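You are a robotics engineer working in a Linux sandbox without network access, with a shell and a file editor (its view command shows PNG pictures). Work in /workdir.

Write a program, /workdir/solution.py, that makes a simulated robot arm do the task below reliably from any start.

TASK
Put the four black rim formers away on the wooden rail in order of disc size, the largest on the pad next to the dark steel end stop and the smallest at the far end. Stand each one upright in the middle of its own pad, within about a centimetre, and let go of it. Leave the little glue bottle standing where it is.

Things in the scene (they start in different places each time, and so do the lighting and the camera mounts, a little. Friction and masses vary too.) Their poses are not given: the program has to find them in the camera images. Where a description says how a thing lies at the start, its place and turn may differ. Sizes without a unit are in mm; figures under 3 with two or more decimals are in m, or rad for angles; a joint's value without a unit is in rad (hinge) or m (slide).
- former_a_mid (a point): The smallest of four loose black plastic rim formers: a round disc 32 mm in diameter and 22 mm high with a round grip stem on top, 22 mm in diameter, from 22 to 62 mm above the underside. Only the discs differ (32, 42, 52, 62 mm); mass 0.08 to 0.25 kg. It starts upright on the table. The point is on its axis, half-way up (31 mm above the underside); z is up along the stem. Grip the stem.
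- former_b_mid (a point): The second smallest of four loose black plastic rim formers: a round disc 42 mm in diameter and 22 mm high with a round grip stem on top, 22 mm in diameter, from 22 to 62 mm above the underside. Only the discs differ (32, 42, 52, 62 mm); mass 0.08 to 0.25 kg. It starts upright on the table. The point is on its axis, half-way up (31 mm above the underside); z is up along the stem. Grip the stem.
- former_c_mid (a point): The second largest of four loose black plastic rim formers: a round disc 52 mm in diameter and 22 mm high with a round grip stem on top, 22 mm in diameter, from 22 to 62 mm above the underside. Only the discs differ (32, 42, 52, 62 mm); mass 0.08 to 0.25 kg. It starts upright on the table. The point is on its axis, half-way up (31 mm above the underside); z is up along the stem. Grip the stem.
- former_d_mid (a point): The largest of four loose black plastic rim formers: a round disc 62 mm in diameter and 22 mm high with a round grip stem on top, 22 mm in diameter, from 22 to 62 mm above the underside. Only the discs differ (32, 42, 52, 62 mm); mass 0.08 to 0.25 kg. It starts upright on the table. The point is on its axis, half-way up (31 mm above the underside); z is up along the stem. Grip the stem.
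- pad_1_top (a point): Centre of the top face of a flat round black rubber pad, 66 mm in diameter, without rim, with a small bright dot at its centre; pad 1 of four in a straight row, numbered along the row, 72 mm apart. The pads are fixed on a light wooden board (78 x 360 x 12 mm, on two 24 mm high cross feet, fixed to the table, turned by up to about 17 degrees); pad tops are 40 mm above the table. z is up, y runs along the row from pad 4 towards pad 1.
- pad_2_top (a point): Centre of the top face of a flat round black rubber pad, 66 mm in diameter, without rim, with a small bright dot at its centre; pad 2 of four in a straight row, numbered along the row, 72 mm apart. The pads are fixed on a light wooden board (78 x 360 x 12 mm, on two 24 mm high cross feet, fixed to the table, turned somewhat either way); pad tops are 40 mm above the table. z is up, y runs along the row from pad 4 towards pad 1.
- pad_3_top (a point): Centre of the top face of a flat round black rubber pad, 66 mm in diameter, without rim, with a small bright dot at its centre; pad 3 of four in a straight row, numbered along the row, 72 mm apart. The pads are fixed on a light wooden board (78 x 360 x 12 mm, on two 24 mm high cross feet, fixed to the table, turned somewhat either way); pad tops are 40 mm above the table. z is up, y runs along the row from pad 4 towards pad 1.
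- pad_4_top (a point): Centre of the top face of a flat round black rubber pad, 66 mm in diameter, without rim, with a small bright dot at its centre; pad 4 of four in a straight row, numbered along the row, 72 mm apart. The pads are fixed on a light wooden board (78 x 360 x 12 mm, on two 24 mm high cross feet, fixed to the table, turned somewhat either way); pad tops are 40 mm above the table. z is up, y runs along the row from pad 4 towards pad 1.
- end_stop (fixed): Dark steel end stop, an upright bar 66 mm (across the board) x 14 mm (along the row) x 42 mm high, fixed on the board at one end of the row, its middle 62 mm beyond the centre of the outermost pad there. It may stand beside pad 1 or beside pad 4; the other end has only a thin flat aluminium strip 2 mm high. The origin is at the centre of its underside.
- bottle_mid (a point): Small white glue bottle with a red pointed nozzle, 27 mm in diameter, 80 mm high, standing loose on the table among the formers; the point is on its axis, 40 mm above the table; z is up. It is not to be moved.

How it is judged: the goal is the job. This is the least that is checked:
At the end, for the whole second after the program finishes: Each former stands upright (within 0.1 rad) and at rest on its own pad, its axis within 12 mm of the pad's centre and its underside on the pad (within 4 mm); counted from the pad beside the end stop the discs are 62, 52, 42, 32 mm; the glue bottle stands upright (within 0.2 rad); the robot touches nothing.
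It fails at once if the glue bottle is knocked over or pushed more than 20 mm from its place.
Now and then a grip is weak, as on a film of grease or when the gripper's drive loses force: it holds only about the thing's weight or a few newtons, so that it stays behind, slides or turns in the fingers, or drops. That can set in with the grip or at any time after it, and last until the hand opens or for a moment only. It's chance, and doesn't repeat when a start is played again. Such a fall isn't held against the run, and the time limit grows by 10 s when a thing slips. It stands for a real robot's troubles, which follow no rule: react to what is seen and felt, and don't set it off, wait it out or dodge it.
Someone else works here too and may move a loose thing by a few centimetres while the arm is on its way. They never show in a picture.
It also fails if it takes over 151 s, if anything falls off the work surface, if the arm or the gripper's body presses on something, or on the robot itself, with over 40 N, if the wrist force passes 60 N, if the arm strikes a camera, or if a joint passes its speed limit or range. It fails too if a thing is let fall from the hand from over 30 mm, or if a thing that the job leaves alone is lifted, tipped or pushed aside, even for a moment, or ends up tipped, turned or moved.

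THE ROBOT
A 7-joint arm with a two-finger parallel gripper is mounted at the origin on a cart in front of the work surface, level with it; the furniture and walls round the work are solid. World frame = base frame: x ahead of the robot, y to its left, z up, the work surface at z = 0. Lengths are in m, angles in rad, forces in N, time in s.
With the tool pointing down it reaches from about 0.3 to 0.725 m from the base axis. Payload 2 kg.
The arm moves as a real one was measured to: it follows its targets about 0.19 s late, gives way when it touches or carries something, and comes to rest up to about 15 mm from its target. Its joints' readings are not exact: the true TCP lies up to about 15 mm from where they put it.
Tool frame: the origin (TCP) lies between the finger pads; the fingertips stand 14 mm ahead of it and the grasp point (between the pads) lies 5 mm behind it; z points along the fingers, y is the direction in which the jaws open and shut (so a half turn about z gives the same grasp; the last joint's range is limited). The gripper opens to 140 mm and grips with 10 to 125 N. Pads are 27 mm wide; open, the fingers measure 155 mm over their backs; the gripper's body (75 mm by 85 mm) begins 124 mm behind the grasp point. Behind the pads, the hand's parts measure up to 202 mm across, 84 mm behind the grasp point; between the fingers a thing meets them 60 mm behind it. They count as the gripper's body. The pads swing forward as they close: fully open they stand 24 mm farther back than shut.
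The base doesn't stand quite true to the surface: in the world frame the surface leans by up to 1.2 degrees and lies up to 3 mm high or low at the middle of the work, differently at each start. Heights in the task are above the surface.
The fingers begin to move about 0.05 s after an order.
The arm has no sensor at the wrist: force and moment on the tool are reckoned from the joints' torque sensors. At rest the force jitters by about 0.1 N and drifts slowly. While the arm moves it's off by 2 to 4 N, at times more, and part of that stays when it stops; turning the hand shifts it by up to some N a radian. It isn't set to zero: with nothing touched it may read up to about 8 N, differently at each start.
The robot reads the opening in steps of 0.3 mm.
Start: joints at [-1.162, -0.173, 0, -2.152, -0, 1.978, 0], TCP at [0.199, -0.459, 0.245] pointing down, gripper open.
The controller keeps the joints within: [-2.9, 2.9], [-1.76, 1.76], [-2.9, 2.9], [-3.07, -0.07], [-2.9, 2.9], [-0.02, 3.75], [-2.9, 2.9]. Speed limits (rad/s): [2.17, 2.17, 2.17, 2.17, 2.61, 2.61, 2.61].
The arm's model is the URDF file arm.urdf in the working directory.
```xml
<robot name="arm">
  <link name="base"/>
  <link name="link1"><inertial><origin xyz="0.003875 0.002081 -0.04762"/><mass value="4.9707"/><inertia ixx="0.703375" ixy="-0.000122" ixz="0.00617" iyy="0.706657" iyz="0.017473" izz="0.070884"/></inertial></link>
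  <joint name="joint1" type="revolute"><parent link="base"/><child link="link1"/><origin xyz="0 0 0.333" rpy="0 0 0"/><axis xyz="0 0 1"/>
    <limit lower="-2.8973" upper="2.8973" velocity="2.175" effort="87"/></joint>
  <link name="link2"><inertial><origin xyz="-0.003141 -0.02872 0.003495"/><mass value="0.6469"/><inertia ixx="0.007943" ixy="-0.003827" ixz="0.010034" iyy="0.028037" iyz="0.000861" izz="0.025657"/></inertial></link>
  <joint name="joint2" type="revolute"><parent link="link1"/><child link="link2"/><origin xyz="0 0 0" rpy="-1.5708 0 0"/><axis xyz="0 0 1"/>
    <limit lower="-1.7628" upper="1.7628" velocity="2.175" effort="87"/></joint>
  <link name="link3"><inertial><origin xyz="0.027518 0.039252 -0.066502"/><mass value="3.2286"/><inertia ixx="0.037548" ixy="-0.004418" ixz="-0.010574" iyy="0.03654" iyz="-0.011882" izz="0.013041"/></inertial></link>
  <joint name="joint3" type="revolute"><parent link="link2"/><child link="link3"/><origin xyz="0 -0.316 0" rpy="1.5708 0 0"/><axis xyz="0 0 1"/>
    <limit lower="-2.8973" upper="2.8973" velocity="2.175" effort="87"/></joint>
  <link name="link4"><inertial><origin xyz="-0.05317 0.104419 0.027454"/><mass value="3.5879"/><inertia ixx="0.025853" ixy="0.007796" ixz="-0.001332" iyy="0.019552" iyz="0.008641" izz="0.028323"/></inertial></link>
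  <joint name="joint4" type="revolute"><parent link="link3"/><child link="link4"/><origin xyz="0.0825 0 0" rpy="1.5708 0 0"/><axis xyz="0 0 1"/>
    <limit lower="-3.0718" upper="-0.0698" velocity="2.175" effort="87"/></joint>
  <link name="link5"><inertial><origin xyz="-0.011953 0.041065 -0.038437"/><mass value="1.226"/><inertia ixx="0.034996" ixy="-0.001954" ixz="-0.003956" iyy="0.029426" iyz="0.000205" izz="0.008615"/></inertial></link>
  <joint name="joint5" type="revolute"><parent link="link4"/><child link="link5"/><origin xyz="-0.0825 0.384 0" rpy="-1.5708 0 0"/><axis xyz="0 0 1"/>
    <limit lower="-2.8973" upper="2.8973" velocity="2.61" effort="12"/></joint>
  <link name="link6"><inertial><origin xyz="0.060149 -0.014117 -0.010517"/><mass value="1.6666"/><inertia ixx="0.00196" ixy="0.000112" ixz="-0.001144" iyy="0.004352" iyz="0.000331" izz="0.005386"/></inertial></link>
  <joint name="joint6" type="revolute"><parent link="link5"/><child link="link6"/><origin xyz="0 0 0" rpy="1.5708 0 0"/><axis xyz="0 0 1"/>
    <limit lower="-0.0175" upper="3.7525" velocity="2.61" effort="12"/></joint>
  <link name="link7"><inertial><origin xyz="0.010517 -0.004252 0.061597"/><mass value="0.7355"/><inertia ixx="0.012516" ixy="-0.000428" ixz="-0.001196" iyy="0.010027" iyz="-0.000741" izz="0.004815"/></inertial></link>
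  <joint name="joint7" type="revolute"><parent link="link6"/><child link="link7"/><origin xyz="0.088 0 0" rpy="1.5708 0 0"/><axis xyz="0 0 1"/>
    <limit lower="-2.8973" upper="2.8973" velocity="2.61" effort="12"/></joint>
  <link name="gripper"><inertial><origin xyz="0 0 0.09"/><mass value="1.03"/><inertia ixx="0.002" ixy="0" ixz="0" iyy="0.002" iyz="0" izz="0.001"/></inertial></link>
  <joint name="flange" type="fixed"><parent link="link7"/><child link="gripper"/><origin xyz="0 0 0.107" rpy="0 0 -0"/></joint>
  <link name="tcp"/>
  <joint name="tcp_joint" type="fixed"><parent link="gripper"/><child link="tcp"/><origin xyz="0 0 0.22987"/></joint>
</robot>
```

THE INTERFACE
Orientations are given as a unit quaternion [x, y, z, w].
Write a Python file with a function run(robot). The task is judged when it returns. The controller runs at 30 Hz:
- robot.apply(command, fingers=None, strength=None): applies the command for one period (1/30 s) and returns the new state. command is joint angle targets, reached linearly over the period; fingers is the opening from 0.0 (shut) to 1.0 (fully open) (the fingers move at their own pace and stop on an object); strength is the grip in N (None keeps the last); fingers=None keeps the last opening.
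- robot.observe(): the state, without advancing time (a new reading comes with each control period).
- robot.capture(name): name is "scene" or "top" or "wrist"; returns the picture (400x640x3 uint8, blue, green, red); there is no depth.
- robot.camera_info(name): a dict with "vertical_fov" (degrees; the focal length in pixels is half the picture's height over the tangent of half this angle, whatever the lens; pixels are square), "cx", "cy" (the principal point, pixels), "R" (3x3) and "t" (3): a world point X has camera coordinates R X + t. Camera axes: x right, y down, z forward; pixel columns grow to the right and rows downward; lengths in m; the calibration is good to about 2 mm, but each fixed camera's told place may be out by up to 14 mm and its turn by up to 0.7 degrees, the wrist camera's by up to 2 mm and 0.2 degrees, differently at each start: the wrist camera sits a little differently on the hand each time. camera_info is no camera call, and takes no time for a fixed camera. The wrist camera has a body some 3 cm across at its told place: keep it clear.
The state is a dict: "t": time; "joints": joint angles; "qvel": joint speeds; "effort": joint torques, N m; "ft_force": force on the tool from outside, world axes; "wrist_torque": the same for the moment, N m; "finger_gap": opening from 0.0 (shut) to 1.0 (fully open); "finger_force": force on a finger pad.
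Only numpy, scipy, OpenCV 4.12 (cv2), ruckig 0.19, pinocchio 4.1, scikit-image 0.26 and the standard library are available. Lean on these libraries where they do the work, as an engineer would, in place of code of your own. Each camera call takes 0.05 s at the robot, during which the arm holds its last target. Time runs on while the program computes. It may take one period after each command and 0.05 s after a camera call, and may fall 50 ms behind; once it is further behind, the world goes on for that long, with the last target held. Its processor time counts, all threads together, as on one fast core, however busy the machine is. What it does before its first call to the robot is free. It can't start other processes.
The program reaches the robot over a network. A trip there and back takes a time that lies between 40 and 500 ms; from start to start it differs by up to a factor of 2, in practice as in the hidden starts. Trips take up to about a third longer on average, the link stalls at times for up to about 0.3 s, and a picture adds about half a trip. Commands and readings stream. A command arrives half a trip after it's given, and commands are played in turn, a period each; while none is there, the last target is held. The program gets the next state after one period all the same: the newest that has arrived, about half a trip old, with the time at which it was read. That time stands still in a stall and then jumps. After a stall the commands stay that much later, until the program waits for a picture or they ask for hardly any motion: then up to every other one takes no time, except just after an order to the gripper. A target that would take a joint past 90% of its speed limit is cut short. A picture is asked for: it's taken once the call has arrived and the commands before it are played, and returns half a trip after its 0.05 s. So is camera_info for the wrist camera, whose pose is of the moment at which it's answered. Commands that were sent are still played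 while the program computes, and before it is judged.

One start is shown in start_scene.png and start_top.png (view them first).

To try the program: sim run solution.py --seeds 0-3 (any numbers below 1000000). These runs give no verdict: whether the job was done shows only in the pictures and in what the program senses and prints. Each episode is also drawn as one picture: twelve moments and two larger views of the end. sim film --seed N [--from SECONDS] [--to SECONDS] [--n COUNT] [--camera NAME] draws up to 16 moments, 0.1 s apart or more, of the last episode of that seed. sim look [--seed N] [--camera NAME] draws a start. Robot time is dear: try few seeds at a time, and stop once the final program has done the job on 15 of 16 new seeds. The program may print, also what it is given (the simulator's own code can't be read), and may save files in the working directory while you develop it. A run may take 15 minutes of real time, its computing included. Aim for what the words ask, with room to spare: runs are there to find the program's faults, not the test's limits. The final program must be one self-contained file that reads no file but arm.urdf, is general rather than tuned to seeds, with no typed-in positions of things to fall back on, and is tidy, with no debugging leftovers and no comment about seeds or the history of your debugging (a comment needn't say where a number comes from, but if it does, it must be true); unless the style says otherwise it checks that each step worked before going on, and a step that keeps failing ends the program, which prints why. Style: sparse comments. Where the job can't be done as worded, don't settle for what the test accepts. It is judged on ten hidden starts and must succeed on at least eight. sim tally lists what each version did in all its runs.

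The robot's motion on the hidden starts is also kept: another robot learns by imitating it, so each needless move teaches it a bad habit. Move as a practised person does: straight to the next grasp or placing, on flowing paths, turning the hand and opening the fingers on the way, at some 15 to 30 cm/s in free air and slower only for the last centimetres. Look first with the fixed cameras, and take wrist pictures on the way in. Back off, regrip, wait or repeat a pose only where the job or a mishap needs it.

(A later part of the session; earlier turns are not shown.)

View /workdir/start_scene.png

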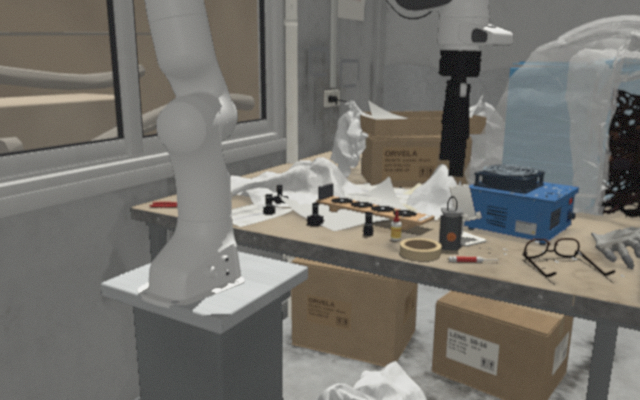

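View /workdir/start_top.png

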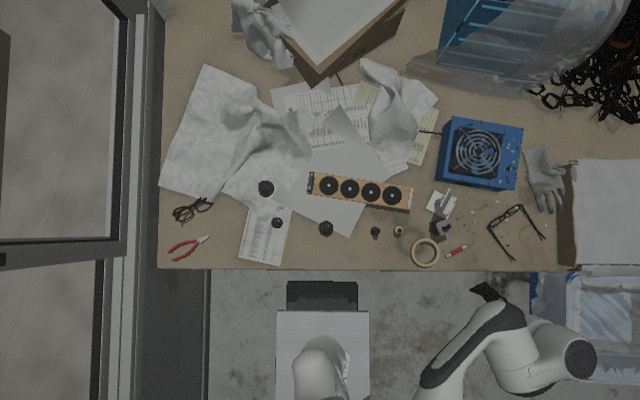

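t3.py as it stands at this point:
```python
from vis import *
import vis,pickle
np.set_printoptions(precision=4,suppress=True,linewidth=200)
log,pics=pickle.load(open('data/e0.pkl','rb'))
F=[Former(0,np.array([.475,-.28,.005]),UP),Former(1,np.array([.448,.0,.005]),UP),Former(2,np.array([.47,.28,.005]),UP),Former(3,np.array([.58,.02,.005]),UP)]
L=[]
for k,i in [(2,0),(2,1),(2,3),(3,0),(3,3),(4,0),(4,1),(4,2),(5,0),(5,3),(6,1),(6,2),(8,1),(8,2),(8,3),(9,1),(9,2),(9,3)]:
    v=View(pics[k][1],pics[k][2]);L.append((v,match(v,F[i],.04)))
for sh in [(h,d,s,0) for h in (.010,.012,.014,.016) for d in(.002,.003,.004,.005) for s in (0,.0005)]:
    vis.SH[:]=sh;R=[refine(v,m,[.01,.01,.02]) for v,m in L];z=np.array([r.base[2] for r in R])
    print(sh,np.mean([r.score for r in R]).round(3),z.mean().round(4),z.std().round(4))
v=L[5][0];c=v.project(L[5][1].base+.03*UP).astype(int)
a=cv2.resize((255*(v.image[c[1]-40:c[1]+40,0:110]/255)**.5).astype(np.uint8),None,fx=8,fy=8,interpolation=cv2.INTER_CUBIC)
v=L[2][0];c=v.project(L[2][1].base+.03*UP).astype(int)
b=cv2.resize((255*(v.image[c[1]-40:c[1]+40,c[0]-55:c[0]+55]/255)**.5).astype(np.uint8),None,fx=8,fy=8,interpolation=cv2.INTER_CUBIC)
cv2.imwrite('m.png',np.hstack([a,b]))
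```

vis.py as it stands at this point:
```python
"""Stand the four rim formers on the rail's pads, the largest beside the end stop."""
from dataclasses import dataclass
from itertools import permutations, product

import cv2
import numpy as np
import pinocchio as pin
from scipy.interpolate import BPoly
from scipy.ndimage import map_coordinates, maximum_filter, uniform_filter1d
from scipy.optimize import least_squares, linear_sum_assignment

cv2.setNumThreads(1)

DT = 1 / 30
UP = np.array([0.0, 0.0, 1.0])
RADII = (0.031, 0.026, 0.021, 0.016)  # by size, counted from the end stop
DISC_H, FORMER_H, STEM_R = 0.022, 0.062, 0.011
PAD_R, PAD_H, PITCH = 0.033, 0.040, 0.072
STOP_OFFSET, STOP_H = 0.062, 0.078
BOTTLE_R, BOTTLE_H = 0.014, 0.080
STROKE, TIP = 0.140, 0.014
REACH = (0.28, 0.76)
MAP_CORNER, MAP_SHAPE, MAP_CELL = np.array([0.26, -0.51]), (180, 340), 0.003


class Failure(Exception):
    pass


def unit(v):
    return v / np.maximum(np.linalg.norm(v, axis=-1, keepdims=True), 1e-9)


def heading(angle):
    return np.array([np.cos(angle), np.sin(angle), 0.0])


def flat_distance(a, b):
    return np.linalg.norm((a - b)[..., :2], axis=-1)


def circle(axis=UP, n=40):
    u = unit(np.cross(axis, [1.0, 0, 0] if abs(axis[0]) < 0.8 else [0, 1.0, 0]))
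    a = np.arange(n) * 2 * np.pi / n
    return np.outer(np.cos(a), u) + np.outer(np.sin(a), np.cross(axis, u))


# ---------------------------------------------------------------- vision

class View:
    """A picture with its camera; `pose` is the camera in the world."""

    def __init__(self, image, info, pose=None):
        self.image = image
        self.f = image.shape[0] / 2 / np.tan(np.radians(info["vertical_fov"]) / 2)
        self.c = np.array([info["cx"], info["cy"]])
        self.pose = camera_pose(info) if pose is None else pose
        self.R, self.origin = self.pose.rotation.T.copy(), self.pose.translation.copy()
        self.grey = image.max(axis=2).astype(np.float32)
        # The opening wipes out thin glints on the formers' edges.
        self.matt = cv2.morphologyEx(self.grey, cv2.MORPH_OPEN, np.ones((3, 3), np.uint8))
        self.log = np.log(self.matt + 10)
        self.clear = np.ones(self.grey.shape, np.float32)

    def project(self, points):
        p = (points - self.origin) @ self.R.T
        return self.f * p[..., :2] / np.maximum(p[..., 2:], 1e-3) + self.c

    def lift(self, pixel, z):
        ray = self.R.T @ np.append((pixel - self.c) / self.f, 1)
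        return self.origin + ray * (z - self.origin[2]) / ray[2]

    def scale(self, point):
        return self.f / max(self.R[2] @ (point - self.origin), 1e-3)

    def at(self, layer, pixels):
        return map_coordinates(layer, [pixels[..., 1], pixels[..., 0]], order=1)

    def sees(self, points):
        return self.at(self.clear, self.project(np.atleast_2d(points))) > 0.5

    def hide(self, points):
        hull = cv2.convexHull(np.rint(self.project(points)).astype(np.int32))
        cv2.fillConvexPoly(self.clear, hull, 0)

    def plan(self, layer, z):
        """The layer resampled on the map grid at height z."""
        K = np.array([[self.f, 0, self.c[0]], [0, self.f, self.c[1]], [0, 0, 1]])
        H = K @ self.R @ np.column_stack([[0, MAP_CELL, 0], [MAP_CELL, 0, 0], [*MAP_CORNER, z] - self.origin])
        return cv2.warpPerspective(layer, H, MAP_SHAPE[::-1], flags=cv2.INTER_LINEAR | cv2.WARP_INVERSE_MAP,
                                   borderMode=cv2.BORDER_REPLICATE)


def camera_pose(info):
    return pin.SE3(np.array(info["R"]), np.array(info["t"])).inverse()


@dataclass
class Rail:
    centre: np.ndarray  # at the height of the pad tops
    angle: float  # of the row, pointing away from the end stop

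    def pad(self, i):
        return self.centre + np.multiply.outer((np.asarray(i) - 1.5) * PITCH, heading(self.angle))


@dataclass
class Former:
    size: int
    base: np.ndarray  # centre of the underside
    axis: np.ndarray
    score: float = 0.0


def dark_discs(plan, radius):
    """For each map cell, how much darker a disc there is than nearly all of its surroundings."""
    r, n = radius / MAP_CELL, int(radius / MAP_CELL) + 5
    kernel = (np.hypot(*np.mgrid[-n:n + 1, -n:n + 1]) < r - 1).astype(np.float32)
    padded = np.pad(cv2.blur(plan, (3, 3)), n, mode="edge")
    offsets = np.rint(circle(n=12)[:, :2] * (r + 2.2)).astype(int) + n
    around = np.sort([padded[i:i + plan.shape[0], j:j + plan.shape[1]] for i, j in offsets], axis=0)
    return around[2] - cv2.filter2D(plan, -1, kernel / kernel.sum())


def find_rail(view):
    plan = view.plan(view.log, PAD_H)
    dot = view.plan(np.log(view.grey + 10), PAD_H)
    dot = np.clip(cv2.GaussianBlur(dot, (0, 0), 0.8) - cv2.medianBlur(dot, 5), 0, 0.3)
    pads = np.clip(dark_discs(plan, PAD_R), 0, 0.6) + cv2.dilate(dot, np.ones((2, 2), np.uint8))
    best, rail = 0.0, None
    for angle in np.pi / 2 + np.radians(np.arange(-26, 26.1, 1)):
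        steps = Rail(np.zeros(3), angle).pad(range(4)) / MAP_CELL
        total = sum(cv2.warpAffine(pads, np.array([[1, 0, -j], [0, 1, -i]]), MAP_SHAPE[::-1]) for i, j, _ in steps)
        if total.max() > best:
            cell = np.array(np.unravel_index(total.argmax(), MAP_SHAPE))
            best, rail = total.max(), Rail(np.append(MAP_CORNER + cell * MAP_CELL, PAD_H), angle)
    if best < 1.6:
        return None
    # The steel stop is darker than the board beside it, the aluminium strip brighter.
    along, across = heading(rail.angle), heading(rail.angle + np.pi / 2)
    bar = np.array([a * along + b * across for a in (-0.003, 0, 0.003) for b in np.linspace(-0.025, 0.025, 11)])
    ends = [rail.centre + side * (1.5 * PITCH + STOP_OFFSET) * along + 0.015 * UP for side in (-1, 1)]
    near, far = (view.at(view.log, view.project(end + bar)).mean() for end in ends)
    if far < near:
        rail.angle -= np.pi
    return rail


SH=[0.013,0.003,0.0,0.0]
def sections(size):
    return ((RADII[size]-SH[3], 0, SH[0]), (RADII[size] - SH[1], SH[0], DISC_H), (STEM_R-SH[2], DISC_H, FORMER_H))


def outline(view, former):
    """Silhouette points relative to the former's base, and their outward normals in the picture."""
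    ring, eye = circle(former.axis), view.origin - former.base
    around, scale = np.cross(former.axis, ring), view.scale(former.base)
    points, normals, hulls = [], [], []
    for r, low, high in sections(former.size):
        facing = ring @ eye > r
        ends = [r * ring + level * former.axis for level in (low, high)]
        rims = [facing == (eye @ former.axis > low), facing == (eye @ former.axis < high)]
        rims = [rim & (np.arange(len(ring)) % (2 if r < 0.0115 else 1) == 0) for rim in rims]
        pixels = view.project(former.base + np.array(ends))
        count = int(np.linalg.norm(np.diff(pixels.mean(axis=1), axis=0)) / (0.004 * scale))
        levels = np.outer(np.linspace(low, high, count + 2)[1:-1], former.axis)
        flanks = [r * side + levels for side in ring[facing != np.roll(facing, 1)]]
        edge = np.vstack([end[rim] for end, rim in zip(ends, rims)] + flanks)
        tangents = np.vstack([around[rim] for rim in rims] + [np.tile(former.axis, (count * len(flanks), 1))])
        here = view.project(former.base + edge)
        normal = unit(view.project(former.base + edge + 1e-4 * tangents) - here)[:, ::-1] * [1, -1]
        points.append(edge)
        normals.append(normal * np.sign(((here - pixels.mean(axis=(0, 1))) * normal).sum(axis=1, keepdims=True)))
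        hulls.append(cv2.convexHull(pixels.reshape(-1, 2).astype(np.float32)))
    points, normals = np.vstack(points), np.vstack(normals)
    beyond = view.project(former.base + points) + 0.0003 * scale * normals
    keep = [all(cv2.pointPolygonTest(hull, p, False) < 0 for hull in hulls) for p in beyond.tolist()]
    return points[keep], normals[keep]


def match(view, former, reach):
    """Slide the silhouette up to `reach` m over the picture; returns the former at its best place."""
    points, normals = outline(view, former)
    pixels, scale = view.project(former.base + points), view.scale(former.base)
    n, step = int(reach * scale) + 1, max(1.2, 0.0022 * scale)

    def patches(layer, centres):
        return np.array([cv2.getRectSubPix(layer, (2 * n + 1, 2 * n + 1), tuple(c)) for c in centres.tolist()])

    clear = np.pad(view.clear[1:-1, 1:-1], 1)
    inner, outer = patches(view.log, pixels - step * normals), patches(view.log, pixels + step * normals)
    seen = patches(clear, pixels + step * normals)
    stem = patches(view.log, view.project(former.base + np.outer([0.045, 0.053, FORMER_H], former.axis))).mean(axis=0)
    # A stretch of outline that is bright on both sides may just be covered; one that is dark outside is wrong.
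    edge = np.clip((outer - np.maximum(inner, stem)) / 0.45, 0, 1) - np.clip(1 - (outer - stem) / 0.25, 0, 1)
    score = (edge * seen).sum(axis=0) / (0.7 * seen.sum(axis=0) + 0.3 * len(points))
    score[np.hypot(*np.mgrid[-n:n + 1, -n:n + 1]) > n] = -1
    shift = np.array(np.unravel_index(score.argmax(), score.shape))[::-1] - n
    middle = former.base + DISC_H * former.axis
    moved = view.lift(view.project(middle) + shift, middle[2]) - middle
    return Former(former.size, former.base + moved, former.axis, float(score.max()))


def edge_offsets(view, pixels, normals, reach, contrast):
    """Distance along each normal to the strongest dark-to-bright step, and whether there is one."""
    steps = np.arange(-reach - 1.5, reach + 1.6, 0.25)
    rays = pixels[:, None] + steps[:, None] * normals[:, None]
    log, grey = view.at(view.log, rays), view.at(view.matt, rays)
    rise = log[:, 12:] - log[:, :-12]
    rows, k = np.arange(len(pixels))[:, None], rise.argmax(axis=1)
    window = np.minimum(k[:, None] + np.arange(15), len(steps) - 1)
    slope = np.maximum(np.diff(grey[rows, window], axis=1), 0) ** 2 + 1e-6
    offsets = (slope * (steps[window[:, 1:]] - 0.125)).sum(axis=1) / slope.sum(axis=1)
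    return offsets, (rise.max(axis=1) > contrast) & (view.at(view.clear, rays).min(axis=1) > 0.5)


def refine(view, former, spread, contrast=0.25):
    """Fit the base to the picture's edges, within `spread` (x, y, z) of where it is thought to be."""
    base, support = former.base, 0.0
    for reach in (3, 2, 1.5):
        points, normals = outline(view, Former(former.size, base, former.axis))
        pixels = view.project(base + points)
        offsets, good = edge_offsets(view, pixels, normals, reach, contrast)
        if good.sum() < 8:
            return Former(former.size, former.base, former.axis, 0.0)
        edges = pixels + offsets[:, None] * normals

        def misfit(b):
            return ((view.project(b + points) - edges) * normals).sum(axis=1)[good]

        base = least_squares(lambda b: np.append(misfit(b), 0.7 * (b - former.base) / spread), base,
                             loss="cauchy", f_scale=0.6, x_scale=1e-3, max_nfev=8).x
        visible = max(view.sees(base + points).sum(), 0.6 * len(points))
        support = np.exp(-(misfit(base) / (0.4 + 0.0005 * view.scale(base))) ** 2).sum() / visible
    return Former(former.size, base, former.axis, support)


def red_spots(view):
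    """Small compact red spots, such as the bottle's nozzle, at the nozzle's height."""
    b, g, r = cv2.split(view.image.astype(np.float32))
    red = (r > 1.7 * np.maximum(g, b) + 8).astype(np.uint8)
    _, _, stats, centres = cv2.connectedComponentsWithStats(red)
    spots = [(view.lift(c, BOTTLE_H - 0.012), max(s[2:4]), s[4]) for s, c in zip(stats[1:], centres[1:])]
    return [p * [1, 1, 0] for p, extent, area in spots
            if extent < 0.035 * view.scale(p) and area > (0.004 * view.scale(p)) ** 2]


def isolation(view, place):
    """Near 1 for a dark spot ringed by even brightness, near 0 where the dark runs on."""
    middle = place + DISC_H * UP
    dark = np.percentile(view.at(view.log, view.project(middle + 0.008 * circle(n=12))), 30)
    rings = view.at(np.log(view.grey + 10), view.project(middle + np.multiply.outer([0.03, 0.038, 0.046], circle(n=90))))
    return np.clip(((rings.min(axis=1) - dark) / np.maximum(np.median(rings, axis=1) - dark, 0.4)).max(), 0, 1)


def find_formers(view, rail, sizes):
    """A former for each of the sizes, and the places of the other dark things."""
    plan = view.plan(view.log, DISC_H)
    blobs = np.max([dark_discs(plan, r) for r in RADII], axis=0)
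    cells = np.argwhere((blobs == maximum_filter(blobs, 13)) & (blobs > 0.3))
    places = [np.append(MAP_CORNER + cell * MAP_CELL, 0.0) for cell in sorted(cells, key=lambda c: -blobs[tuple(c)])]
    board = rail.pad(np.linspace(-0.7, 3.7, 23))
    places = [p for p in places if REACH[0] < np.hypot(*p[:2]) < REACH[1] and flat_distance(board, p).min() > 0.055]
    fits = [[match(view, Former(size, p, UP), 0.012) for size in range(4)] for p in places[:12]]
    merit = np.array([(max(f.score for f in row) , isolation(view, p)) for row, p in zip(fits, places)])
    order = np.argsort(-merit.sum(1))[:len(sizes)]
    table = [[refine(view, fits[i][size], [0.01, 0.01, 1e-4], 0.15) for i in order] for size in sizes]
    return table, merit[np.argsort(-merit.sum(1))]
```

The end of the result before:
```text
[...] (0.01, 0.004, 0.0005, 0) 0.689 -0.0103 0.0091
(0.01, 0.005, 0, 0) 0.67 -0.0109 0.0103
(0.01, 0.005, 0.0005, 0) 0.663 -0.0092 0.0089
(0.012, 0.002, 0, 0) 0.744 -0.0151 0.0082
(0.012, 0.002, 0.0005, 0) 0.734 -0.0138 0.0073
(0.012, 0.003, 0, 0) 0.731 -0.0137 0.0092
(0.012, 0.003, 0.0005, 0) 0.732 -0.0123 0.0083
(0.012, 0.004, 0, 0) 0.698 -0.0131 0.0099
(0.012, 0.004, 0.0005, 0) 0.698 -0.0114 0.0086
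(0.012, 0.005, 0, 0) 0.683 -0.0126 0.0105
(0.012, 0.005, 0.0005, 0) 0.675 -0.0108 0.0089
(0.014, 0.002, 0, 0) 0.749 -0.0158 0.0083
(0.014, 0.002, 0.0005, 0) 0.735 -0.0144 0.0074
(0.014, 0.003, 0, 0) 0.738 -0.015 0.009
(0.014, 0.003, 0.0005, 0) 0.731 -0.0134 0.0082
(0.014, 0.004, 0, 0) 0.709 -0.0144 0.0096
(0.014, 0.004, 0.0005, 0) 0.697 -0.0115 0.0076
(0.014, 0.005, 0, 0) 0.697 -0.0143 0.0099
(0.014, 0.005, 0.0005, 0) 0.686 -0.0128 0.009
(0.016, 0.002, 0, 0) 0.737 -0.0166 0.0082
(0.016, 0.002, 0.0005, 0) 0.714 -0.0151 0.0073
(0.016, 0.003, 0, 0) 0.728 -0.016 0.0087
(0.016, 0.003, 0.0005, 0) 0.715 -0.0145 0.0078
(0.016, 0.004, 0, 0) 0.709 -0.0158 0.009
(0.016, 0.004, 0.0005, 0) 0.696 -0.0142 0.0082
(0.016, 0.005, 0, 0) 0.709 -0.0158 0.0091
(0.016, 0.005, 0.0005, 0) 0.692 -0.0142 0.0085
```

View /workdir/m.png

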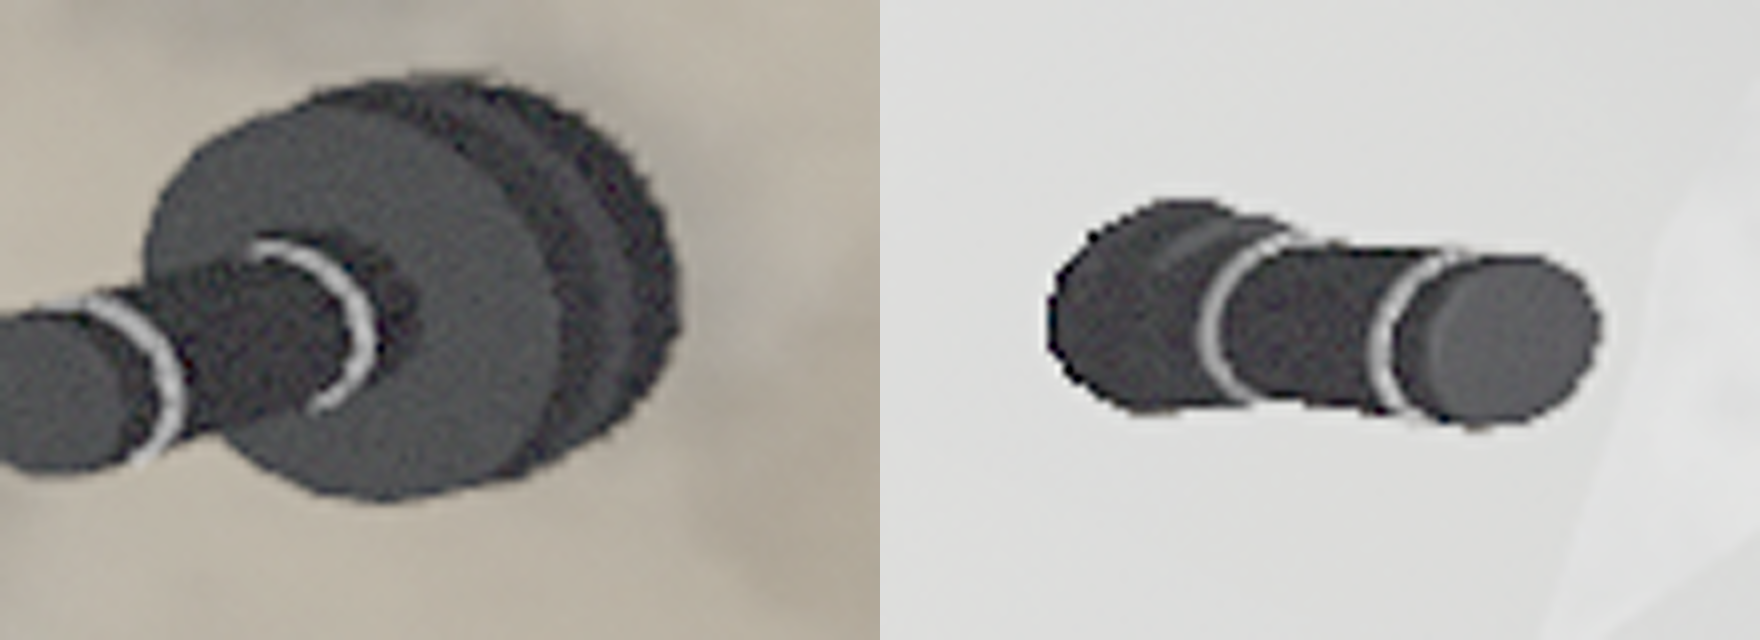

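```bash
cd /workdir; sed -i 's/    return offsets, (rise.max/    return offsets + BIAS[0], (rise.max/; s/^SH=/BIAS=[0.0]\nSH=/' vis.py
cat > t3.py <<'E'
from vis import *
import vis,pickle
np.set_printoptions(precision=4,suppress=True,linewidth=200)
log,pics=pickle.load(open('data/e0.pkl','rb'))
for k,c in ((3,[0.6376,-0.1383,0.045,1.2658]),(5,[0.6378,-0.1368,0.0463,1.2666]),(7,[0.6381,-0.1355,0.0474,1.2671])):
    v=View(pics[k][1],pics[k][2]);r=Rail(np.array(c[:3]),c[3])
    for i in range(4):
        p=v.project(r.pad(i)+.033*circle());n=unit(p-p.mean(0));o,g=edge_offsets(v,p,n,1.5,.3);print(k,i,np.median(o[g]).round(2))
F=[Former(0,np.array([.475,-.28,.005]),UP),Former(1,np.array([.448,.0,.005]),UP),Former(2,np.array([.47,.28,.005]),UP),Former(3,np.array([.58,.02,.005]),UP)]
L=[]
for k,i in [(2,0),(2,1),(2,3),(3,0),(3,3),(4,0),(4,1),(4,2),(5,0),(5,3),(6,1),(6,2),(8,1),(8,2),(8,3),(9,1),(9,2),(9,3)]:
    v=View(pics[k][1],pics[k][2]);L.append((v,match(v,F[i],.04)))
for b in (.2,.4,.6,.8):
  for sh in [(h,d,0,0) for h in (.009,.011,.013) for d in(.002,.003,.004)]:
    vis.BIAS[0]=b;vis.SH[:]=sh;R=[refine(v,m,[.01,.01,.02]) for v,m in L];z=np.array([r.base[2] for r in R])
    print(b,sh,np.mean([r.score for r in R]).round(3),z.mean().round(4),z.std().round(4),(z*1e3).round().astype(int))
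E
python t3.py
```

```text
3 0 -0.32
3 1 -0.46
3 2 -0.47
3 3 -0.58
5 0 -0.43
5 1 -0.36
5 2 -0.47
5 3 -0.52
7 0 -0.75
7 1 -0.64
7 2 -0.52
7 3 -0.47
0.2 (0.009, 0.002, 0, 0) 0.715 -0.0115 0.0075 [ -6 -15 -31  -9 -27  -4  -5  -8  -7 -18  -6  -6  -7 -10 -14  -6  -8 -17]
0.2 (0.009, 0.003, 0, 0) 0.71 -0.0095 0.0087 [ -2 -15 -30  -4 -25   0   0  -7  -4 -18  -6  -2  -4  -9 -19  -2  -8 -19]
0.2 (0.009, 0.004, 0, 0) 0.673 -0.0076 0.0086 [  2 -16 -14   1 -26   4   2  -7   0 -18  -6  -3  -2  -9 -19   0  -8 -19]
0.2 (0.011, 0.002, 0, 0) 0.735 -0.012 0.0076 [ -6 -15 -31  -9 -27  -4  -5  -8  -7 -19  -6  -7  -8 -11 -17  -6  -9 -19]
0.2 (0.011, 0.003, 0, 0) 0.718 -0.0104 0.0088 [ -2 -15 -31  -5 -26   0  -2  -7  -4 -19  -6  -6  -5  -9 -20  -3  -8 -19]
0.2 (0.011, 0.004, 0, 0) 0.682 -0.0091 0.0084 [  0 -16 -20  -1 -26   3  -2  -7   0 -19  -6  -6  -5  -9 -20  -3  -8 -19]
0.2 (0.013, 0.002, 0, 0) 0.745 -0.0127 0.0077 [ -7 -16 -31  -9 -28  -4  -6  -8  -8 -19  -6  -9  -9 -11 -20  -7  -9 -21]
0.2 (0.013, 0.003, 0, 0) 0.726 -0.0115 0.0086 [ -3 -15 -31  -5 -28  -1  -5  -7  -5 -19  -6  -9  -7 -10 -21  -6  -8 -21]
0.2 (0.013, 0.004, 0, 0) 0.698 -0.0109 0.0091 [ -2 -16 -30  -2 -28   2  -5  -7  -1 -19  -6  -9  -7 -10 -21  -6  -8 -21]
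0.4 (0.009, 0.002, 0, 0) 0.71 -0.0086 0.007 [ -4 -13 -28  -7 -24  -1  -2  -5  -5 -13  -5  -3  -5  -8  -8  -4  -7 -13]
0.4 (0.009, 0.003, 0, 0) 0.695 -0.0061 0.0071 [  1 -13 -17  -2 -20   2   3  -4  -2 -13  -4   2  -1  -7 -14   0  -6 -14]
0.4 (0.009, 0.004, 0, 0) 0.664 -0.0046 0.0079 [  4 -14  -6   3 -22   6   5  -5   2 -13  -4   1   1  -7 -14   2  -6 -14]
0.4 (0.011, 0.002, 0, 0) 0.729 -0.0091 0.0069 [ -4 -13 -27  -7 -24  -2  -2  -6  -5 -14  -5  -4  -5  -8 -12  -4  -7 -15]
0.4 (0.011, 0.003, 0, 0) 0.705 -0.007 0.007 [  0 -13 -17  -2 -22   2   1  -4  -2 -14  -4  -3  -2  -7 -15  -1  -6 -16]
0.4 (0.011, 0.004, 0, 0) 0.674 -0.0059 0.0075 [  3 -13 -10   2 -22   5   1  -5   2 -14  -4  -3  -2  -7 -15  -1  -6 -16]
0.4 (0.013, 0.002, 0, 0) 0.743 -0.0098 0.0071 [ -4 -13 -28  -7 -24  -2  -3  -6  -6 -15  -5  -5  -6  -9 -16  -5  -7 -17]
0.4 (0.013, 0.003, 0, 0) 0.715 -0.0085 0.0075 [ -1 -13 -23  -3 -24   1  -2  -5  -3 -15  -4  -6  -4  -7 -17  -4  -6 -18]
0.4 (0.013, 0.004, 0, 0) 0.687 -0.0079 0.0079 [  0 -14 -21   0 -24   5  -2  -5   1 -15  -4  -6  -5  -8 -17  -4  -6 -18]
0.6 (0.009, 0.002, 0, 0) 0.699 -0.0052 0.0051 [ -2 -10 -11  -5 -19   1   1  -3  -4  -9  -3   0  -2  -6  -4  -2  -5 -11]
0.6 (0.009, 0.003, 0, 0) 0.686 -0.003 0.0061 [  3 -11  -8   0 -15   4   6  -3   0  -9  -3   5   2  -4  -8   2  -5 -12]
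0.6 (0.009, 0.004, 0, 0) 0.657 -0.0013 0.0075 [  6 -11  -2   6 -17   8   7   4   5  -9  -3   4   3  -5  -8   4  -5 -12]
0.6 (0.011, 0.002, 0, 0) 0.718 -0.006 0.0056 [ -2 -10 -17  -5 -20   1   0  -3  -4 -10  -3   0  -3  -6  -7  -2  -5 -11]
0.6 (0.011, 0.003, 0, 0) 0.695 -0.004 0.0062 [  2 -10 -10   0 -17   4   4  -1   0 -10  -3   1   0  -5 -11   1  -5 -12]
0.6 (0.011, 0.004, 0, 0) 0.667 -0.003 0.0069 [  5  -9  -6   4 -19   7   4  -3   5 -10  -3   1   0  -5 -11   1  -5 -12]
0.6 (0.013, 0.002, 0, 0) 0.735 -0.007 0.0065 [ -2 -10 -23  -5 -21   1   0  -3  -4 -11  -3  -2  -4  -6 -11  -3  -6 -13]
0.6 (0.013, 0.003, 0, 0) 0.705 -0.0053 0.0062 [  2 -10 -11  -1 -20   4   1  -2  -1 -11  -3  -2  -2  -5 -12  -2  -5 -14]
0.6 (0.013, 0.004, 0, 0) 0.679 -0.0047 0.0069 [  2 -10 -10   3 -20   7   0  -3   3 -11  -3  -2  -2  -6 -12  -2  -5 -14]
0.8 (0.009, 0.002, 0, 0) 0.691 -0.0022 0.0046 [  1  -8  -6  -3 -16   3   3  -1  -2  -4  -2   4   0  -3   1   0  -3  -6]
0.8 (0.009, 0.003, 0, 0) 0.676 -0.0001 0.0056 [  5  -8  -3   3 -11   7   9   0   2  -5  -1   9   4  -2  -3   5  -3  -7]
0.8 (0.009, 0.004, 0, 0) 0.649 0.0018 0.0068 [  9  -8   2   8 -12  10  10  -1   8  -5  -1   8   6  -3  -3   6   7  -7]
0.8 (0.011, 0.002, 0, 0) 0.711 -0.003 0.0049 [  1  -8 -10  -3 -16   3   3  -1  -2  -6  -2   3   0  -4  -3   0  -4  -8]
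0.8 (0.011, 0.003, 0, 0) 0.686 -0.0011 0.0056 [  5  -8  -6   2 -13   6   7   2   2  -6  -1   4   3  -3  -6   3  -3  -9]
0.8 (0.011, 0.004, 0, 0) 0.664 0.0011 0.0068 [  8  -5   0   7 -15   9   7  10   7  -6  -1   4   3  -3  -6   3   6  -9]
0.8 (0.013, 0.002, 0, 0) 0.729 -0.0042 0.0058 [  1  -8 -18  -3 -17   3   3  -1  -2  -6  -2   2  -1  -4  -7  -1  -4 -10]
0.8 (0.013, 0.003, 0, 0) 0.696 -0.0025 0.0057 [  4  -8  -6   1 -17   6   3   0   1  -6  -1   1   1  -3  -8   0  -3 -11]
0.8 (0.013, 0.004, 0, 0) 0.673 -0.0018 0.0063 [  5  -7  -4   6 -17   9   3  -1   6  -6  -1   1   0  -3  -8   0  -3 -11]
```

```bash
cd /workdir; sed -i 's/slope = np.maximum(np.diff(grey\[rows, window\], axis=1), 0) \*\* 2 + 1e-6/slope = np.maximum(np.diff(grey[rows, window] ** 2.2, axis=1), 0) + 1e-6/' vis.py
sed -i 's/^for b in .*/for b in (0,.2):/; s/for sh in .*/for sh in [(h,d,s,e) for h in (.011,.014) for d in(.002,.003) for s in (0,.0005) for e in (0,.0005)]:/' t3.py; python t3.py
cat >> t3.py <<'E'
vis.BIAS[0]=0;vis.SH[:]=(.012,.003,0,0);tiles=[]
for v,m in L:
    r=refine(v,m,[.01,.01,.0001]);p,n=outline(v,r);px=v.project(r.base+p)
    c=v.project(r.base+.03*UP);z=5
    M=np.array([[z,0,200-z*c[0]],[0,z,200-z*c[1]]]);t=cv2.warpAffine((255*(v.image/255)**.5).astype(np.uint8),M,(400,400))
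    for q in px: cv2.circle(t,tuple(np.rint(M@[*q,1]).astype(int)),1,(0,255,0),-1)
    tiles.append(t)
cv2.imwrite('m.png',np.vstack([np.hstack(tiles[i:i+5]) for i in range(0,15,5)]))
E
python t3.py >/dev/null
```

View /workdir/m.png

```text
3 0 0.05
3 1 -0.17
3 2 -0.18
3 3 -0.25
5 0 -0.07
5 1 -0.03
5 2 -0.16
5 3 -0.16
7 0 -0.46
7 1 -0.28
7 2 -0.19
7 3 -0.1
0 (0.011, 0.002, 0, 0) 0.728 -0.0099 0.007 [ -5 -13 -27  -8 -25  -2  -3  -6  -6 -16  -5  -6  -6  -9 -13  -5  -7 -16]
0 (0.011, 0.002, 0, 0.0005) 0.698 -0.0058 0.0054 [ -3 -11 -13  -6 -21   1   1  -3  -4 -10  -3  -1  -2  -5  -7  -1  -5 -12]
0 (0.011, 0.002, 0.0005, 0) 0.725 -0.0085 0.0064 [ -5 -11 -26  -7 -22  -1  -3  -4  -5 -11  -4  -5  -6  -7 -11  -5  -6 -13]
0 (0.011, 0.002, 0.0005, 0.0005) 0.698 -0.0046 0.0049 [ -3  -9 -14  -5 -18   1   1  -2  -3  -7  -1  -1  -2  -4  -5  -1  -3  -8]
0 (0.011, 0.003, 0, 0) 0.705 -0.0076 0.007 [ -1 -13 -15  -3 -23   2   1  -5  -3 -16  -4  -5  -3  -8 -16  -2  -6 -16]
0 (0.011, 0.003, 0, 0.0005) 0.69 -0.0037 0.0066 [  2 -11  -9  -1 -18   4   5  -3   0 -10  -2   4   2  -5 -12   2  -4 -12]
0 (0.011, 0.003, 0.0005, 0) 0.713 -0.0062 0.0061 [ -1 -10 -16  -3 -21   2   0  -2  -2 -12  -2  -4  -3  -6 -13  -2  -5 -13]
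0 (0.011, 0.003, 0.0005, 0.0005) 0.697 -0.0021 0.0054 [  2  -8 -10  -1 -14   5   5   1   0  -7   0   4   2  -3  -6   2  -2  -8]
0 (0.014, 0.002, 0, 0) 0.747 -0.011 0.0074 [ -6 -14 -30  -8 -25  -2  -5  -6  -6 -16  -5  -8  -8  -9 -18  -6  -8 -18]
0 (0.014, 0.002, 0, 0.0005) 0.728 -0.0071 0.007 [ -3 -11 -26  -6 -22   1   0  -3  -4 -11  -3  -2  -3  -6  -9  -2  -5 -13]
0 (0.014, 0.002, 0.0005, 0) 0.738 -0.0097 0.0068 [ -6 -12 -29  -8 -23  -1  -5  -5  -5 -12  -4  -7  -8  -8 -15  -6  -7 -15]
0 (0.014, 0.002, 0.0005, 0.0005) 0.723 -0.0058 0.0063 [ -3  -9 -24  -5 -19   1   0  -2  -3  -7  -1  -2  -3  -4  -7  -2  -4 -10]
0 (0.014, 0.003, 0, 0) 0.724 -0.0099 0.0076 [ -3 -14 -25  -5 -26   1  -4  -5  -4 -16  -4 -10  -7  -8 -18  -6  -7 -18]
0 (0.014, 0.003, 0, 0.0005) 0.709 -0.0058 0.0078 [  1 -11 -24  -1 -21   4   2  -3  -1 -11  -2  -2  -1  -5 -12   0  -4 -13]
0 (0.014, 0.003, 0.0005, 0) 0.725 -0.0085 0.0071 [ -3 -11 -26  -5 -23   1  -4  -3  -3 -12  -3  -8  -7  -7 -15  -5  -6 -15]
0 (0.014, 0.003, 0.0005, 0.0005) 0.715 -0.0039 0.006 [  1  -8 -16  -2 -18   5   2   0   0  -7   0  -2   0  -3  -9   0  -2 -10]
0.2 (0.011, 0.002, 0, 0) 0.718 -0.0066 0.0054 [ -3 -11 -14  -6 -21   1   0  -4  -4 -12  -3  -2  -3  -7  -8  -3  -5 -12]
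0.2 (0.011, 0.002, 0, 0.0005) 0.688 -0.0028 0.0048 [  0  -8  -6  -4 -17   3   3   0  -2  -6  -1   2   1  -3  -1   1  -3  -8]
0.2 (0.011, 0.002, 0.0005, 0) 0.721 -0.0057 0.0058 [ -3  -8 -22  -5 -19   1   0  -2  -3  -7  -2  -2  -3  -5  -7  -2  -4 -10]
0.2 (0.011, 0.002, 0.0005, 0.0005) 0.692 -0.0016 0.0042 [  0  -6  -7  -2 -14   3   4   2  -1  -3   0   2   1  -2   0   1  -1  -5]
0.2 (0.011, 0.003, 0, 0) 0.695 -0.0047 0.0063 [  1 -11 -11  -1 -19   4   3  -2   0 -12  -3  -1   0  -6 -12   0  -4 -13]
0.2 (0.011, 0.003, 0, 0.0005) 0.678 -0.0008 0.006 [  4  -9  -4   2 -13   7   8   0   2  -6  -1   7   4  -2  -7   4  -3  -9]
0.2 (0.011, 0.003, 0.0005, 0) 0.705 -0.0033 0.0054 [  1  -7 -10  -1 -17   4   3   1   0  -8  -1   0   0  -3  -9   0  -3 -10]
0.2 (0.011, 0.003, 0.0005, 0.0005) 0.684 0.0009 0.0048 [  4  -6  -4   1 -10   7   8   4   2  -2   1   7   4   0  -2   4   0  -4]
0.2 (0.014, 0.002, 0, 0) 0.74 -0.0083 0.0068 [ -3 -11 -25  -6 -22   1  -2  -4  -4 -12  -3  -5  -5  -7 -13  -4  -6 -15]
0.2 (0.014, 0.002, 0, 0.0005) 0.719 -0.0041 0.0058 [  0  -8 -16  -4 -19   3   3   0  -2  -7  -1   1   0  -4  -6   0  -3 -10]
0.2 (0.014, 0.002, 0.0005, 0) 0.739 -0.007 0.0063 [ -3  -9 -25  -5 -19   1  -2  -2  -4  -8  -2  -4  -5  -5 -11  -4  -5 -12]
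0.2 (0.014, 0.002, 0.0005, 0.0005) 0.717 -0.0027 0.005 [  0  -6 -14  -3 -16   3   3   2  -1  -3   0   1   0  -2  -3   0  -2  -7]
0.2 (0.014, 0.003, 0, 0) 0.716 -0.007 0.0068 [  0 -11 -19  -2 -22   3  -1  -3  -2 -12  -3  -6  -4  -6 -13  -4  -5 -15]
0.2 (0.014, 0.003, 0, 0.0005) 0.695 -0.0026 0.0063 [  3  -8 -12   1 -18   6   5  -1   2  -7  -1   2   2  -3  -8   2  -2 -10]
0.2 (0.014, 0.003, 0.0005, 0) 0.722 -0.0059 0.0067 [  0 -10 -22  -3 -20   4  -1   0  -1  -8  -1  -5  -4  -4 -11  -3  -4 -12]
0.2 (0.014, 0.003, 0.0005, 0.0005) 0.705 -0.0012 0.0056 [  3  -6 -12   1 -15   7   5   2   2  -3   1   1   2  -1  -5   2   0  -7]
```

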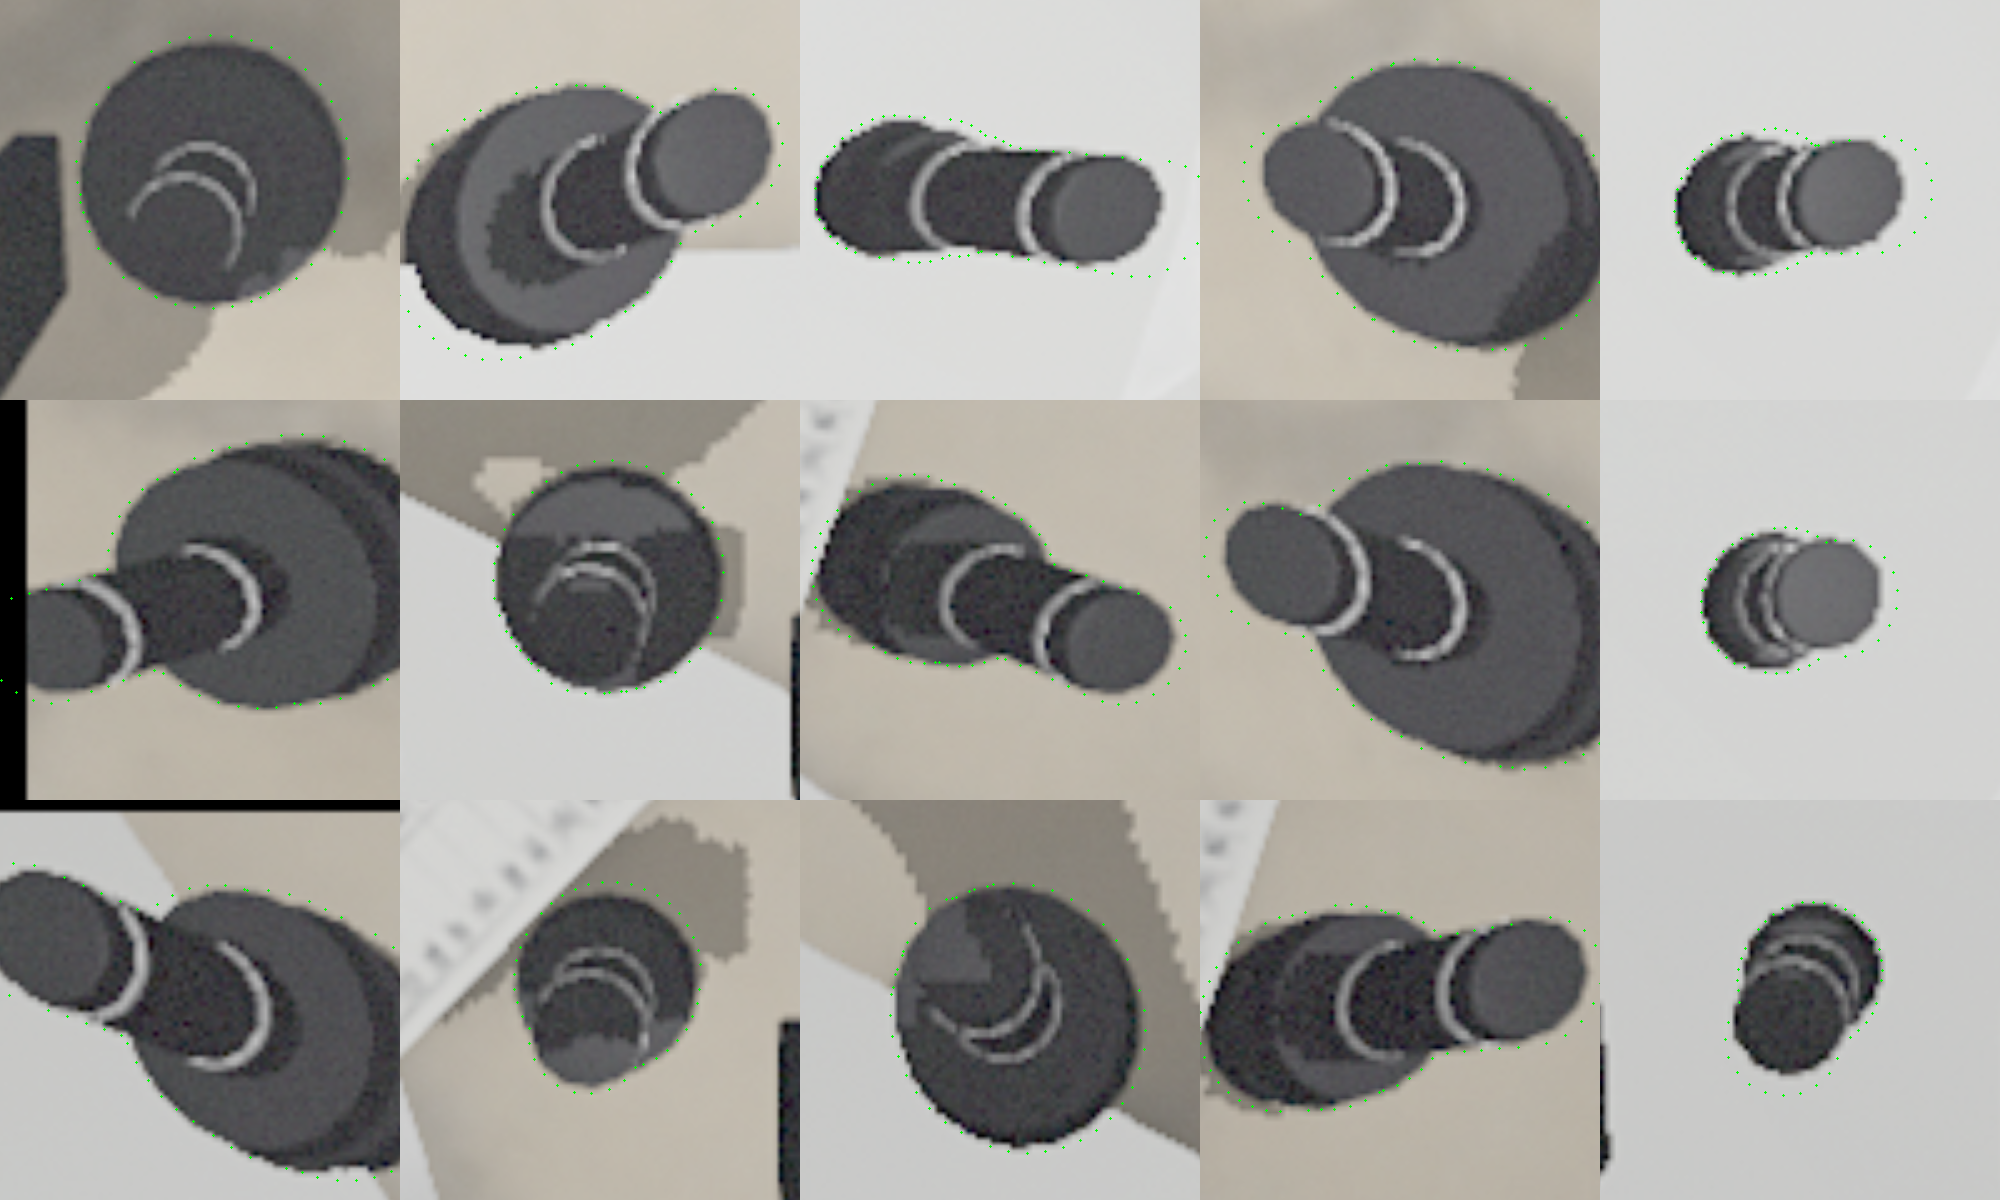

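```bash
cd /workdir; python - <<'E'
s=open('vis.py').read()
s=s.replace("SH=[0.013,0.003,0.0,0.0]","SH=[0.012,0.003,0.0,0.0,.030,.055,.0112]").replace("(RADII[size]-SH[3], 0, SH[0])","(RADII[size]-SH[3], 0.003, SH[0])").replace("BIAS=[0.0]","BIAS=[0.25]")
s=s.replace("        self.clear = np.ones","        self.glint = np.log(self.grey + 10) - self.log\n        self.clear = np.ones")
a=s.index("def match")
s=s[:a]+'''def bands(view, former):
    """The visible arcs of the two bright bands round the stem, like outline()."""
    ring = circle(former.axis, 24)
    ring = ring[ring @ (view.origin - former.base) > 1.5 * STEM_R]
    points = np.vstack([SH[6] * ring + level * former.axis for level in SH[4:6]])
    tangents = np.tile(np.cross(former.axis, ring), (2, 1))
    along = view.project(former.base + points + 1e-4 * tangents) - view.project(former.base + points)
    return points, unit(along)[:, ::-1] * [1, -1]


def ridge_offsets(view, pixels, normals, reach):
    """Distance along each normal to a thin bright line, and whether there is one."""
    steps = np.arange(-reach - 0.5, reach + 0.6, 0.25)
    glint = view.at(view.glint, pixels[:, None] + steps[:, None] * normals[:, None])
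    weight = np.maximum(glint - 0.6 * glint.max(axis=1, keepdims=True), 0) + 1e-9
    return weight @ steps / weight.sum(axis=1), (glint.max(axis=1) > 0.2) & (view.at(view.clear, pixels) > 0.5)


'''+s[a:]
open('vis.py','w').write(s)
E
cat > t4.py <<'E'
from vis import *
import vis,pickle
np.set_printoptions(precision=4,suppress=True,linewidth=200)
log,pics=pickle.load(open('data/e0.pkl','rb'))
F=[Former(0,np.array([.475,-.28,.005]),UP),Former(1,np.array([.448,.0,.005]),UP),Former(2,np.array([.47,.28,.005]),UP),Former(3,np.array([.58,.02,.005]),UP)]
for k,i in [(2,0),(2,1),(2,3),(3,0),(3,3),(4,0),(4,1),(4,2),(5,0),(5,3),(6,1),(6,2),(8,1),(8,2),(8,3),(9,1),(9,2),(9,3)]:
    v=View(pics[k][1],pics[k][2]);r=refine(v,match(v,F[i],.04),[.01,.01,.01])
    hs=np.arange(.02,.065,.0005);S=[]
    for h in hs:
        row=[]
        for rr in (.0105,.011,.0115,.012):
            vis.SH[4:]=[h,h,rr];p,n=bands(v,r);row.append(v.at(v.glint,v.project(r.base+p)).mean())
        S.append(row)
    S=np.array(S);o=[]
    for m in (hs<.043,hs>=.043):
        a,b=np.unravel_index((S*m[:,None]).argmax(),S.shape);o+=[hs[a],b,S[a,b]]
    print(k,i,r.base,round(r.score,2),np.array(o))
E
python t4.py
```

```text
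2 0 [ 0.4799 -0.2885  0.0033] 0.92 [0.0245 1.     0.9749 0.0495 1.     0.9019]
2 1 [ 0.4525  0.003  -0.0088] 0.69 [0.0295 1.     0.7596 0.0545 0.     0.8496]
2 3 [ 0.5917  0.0329 -0.0178] 0.65 [0.0275 1.     0.7892 0.054  1.     0.5794]
3 0 [ 0.4798 -0.2863  0.003 ] 0.73 [0.028  0.     1.0627 0.0545 1.     0.7458]
3 3 [ 0.5834  0.0274 -0.0142] 0.73 [0.0275 2.     0.7826 0.0515 0.     0.9334]
4 0 [ 0.4803 -0.2774  0.0102] 0.65 [0.0305 1.     0.9022 0.055  0.     0.4743]
4 1 [0.4553 0.0025 0.0047] 0.81 [0.024  1.     0.963  0.0455 0.     0.8867]
4 2 [0.4782 0.2854 0.0032] 0.61 [0.031  1.     0.8473 0.055  0.     0.5739]
5 0 [ 0.4805 -0.2841  0.0042] 0.67 [0.031  1.     1.0054 0.055  0.     0.5285]
5 3 [ 0.5823  0.0238 -0.0079] 0.79 [0.03   2.     0.7277 0.0505 0.     0.7034]
6 1 [0.4524 0.0074 0.0039] 0.63 [0.0305 0.     0.8823 0.057  1.     0.4285]
6 2 [0.4791 0.289  0.0003] 0.67 [0.024  1.     0.7827 0.0475 1.     0.7651]
8 1 [0.4528 0.0014 0.0011] 0.86 [0.0265 1.     0.8725 0.0545 1.     0.8137]
8 2 [0.477  0.2839 0.0009] 0.62 [0.03   0.     0.7881 0.0555 0.     0.5612]
8 3 [ 0.5863  0.0216 -0.0079] 0.73 [0.026  2.     0.7587 0.048  1.     0.8797]
9 1 [0.4525 0.0019 0.0014] 0.82 [0.028  1.     0.8937 0.0545 1.     0.8279]
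9 2 [0.4762 0.2847 0.0008] 0.63 [0.031  1.     0.8335 0.0565 1.     0.5147]
9 3 [ 0.5866  0.022  -0.0089] 0.75 [0.0275 2.     0.9601 0.0475 0.     1.0025]
```

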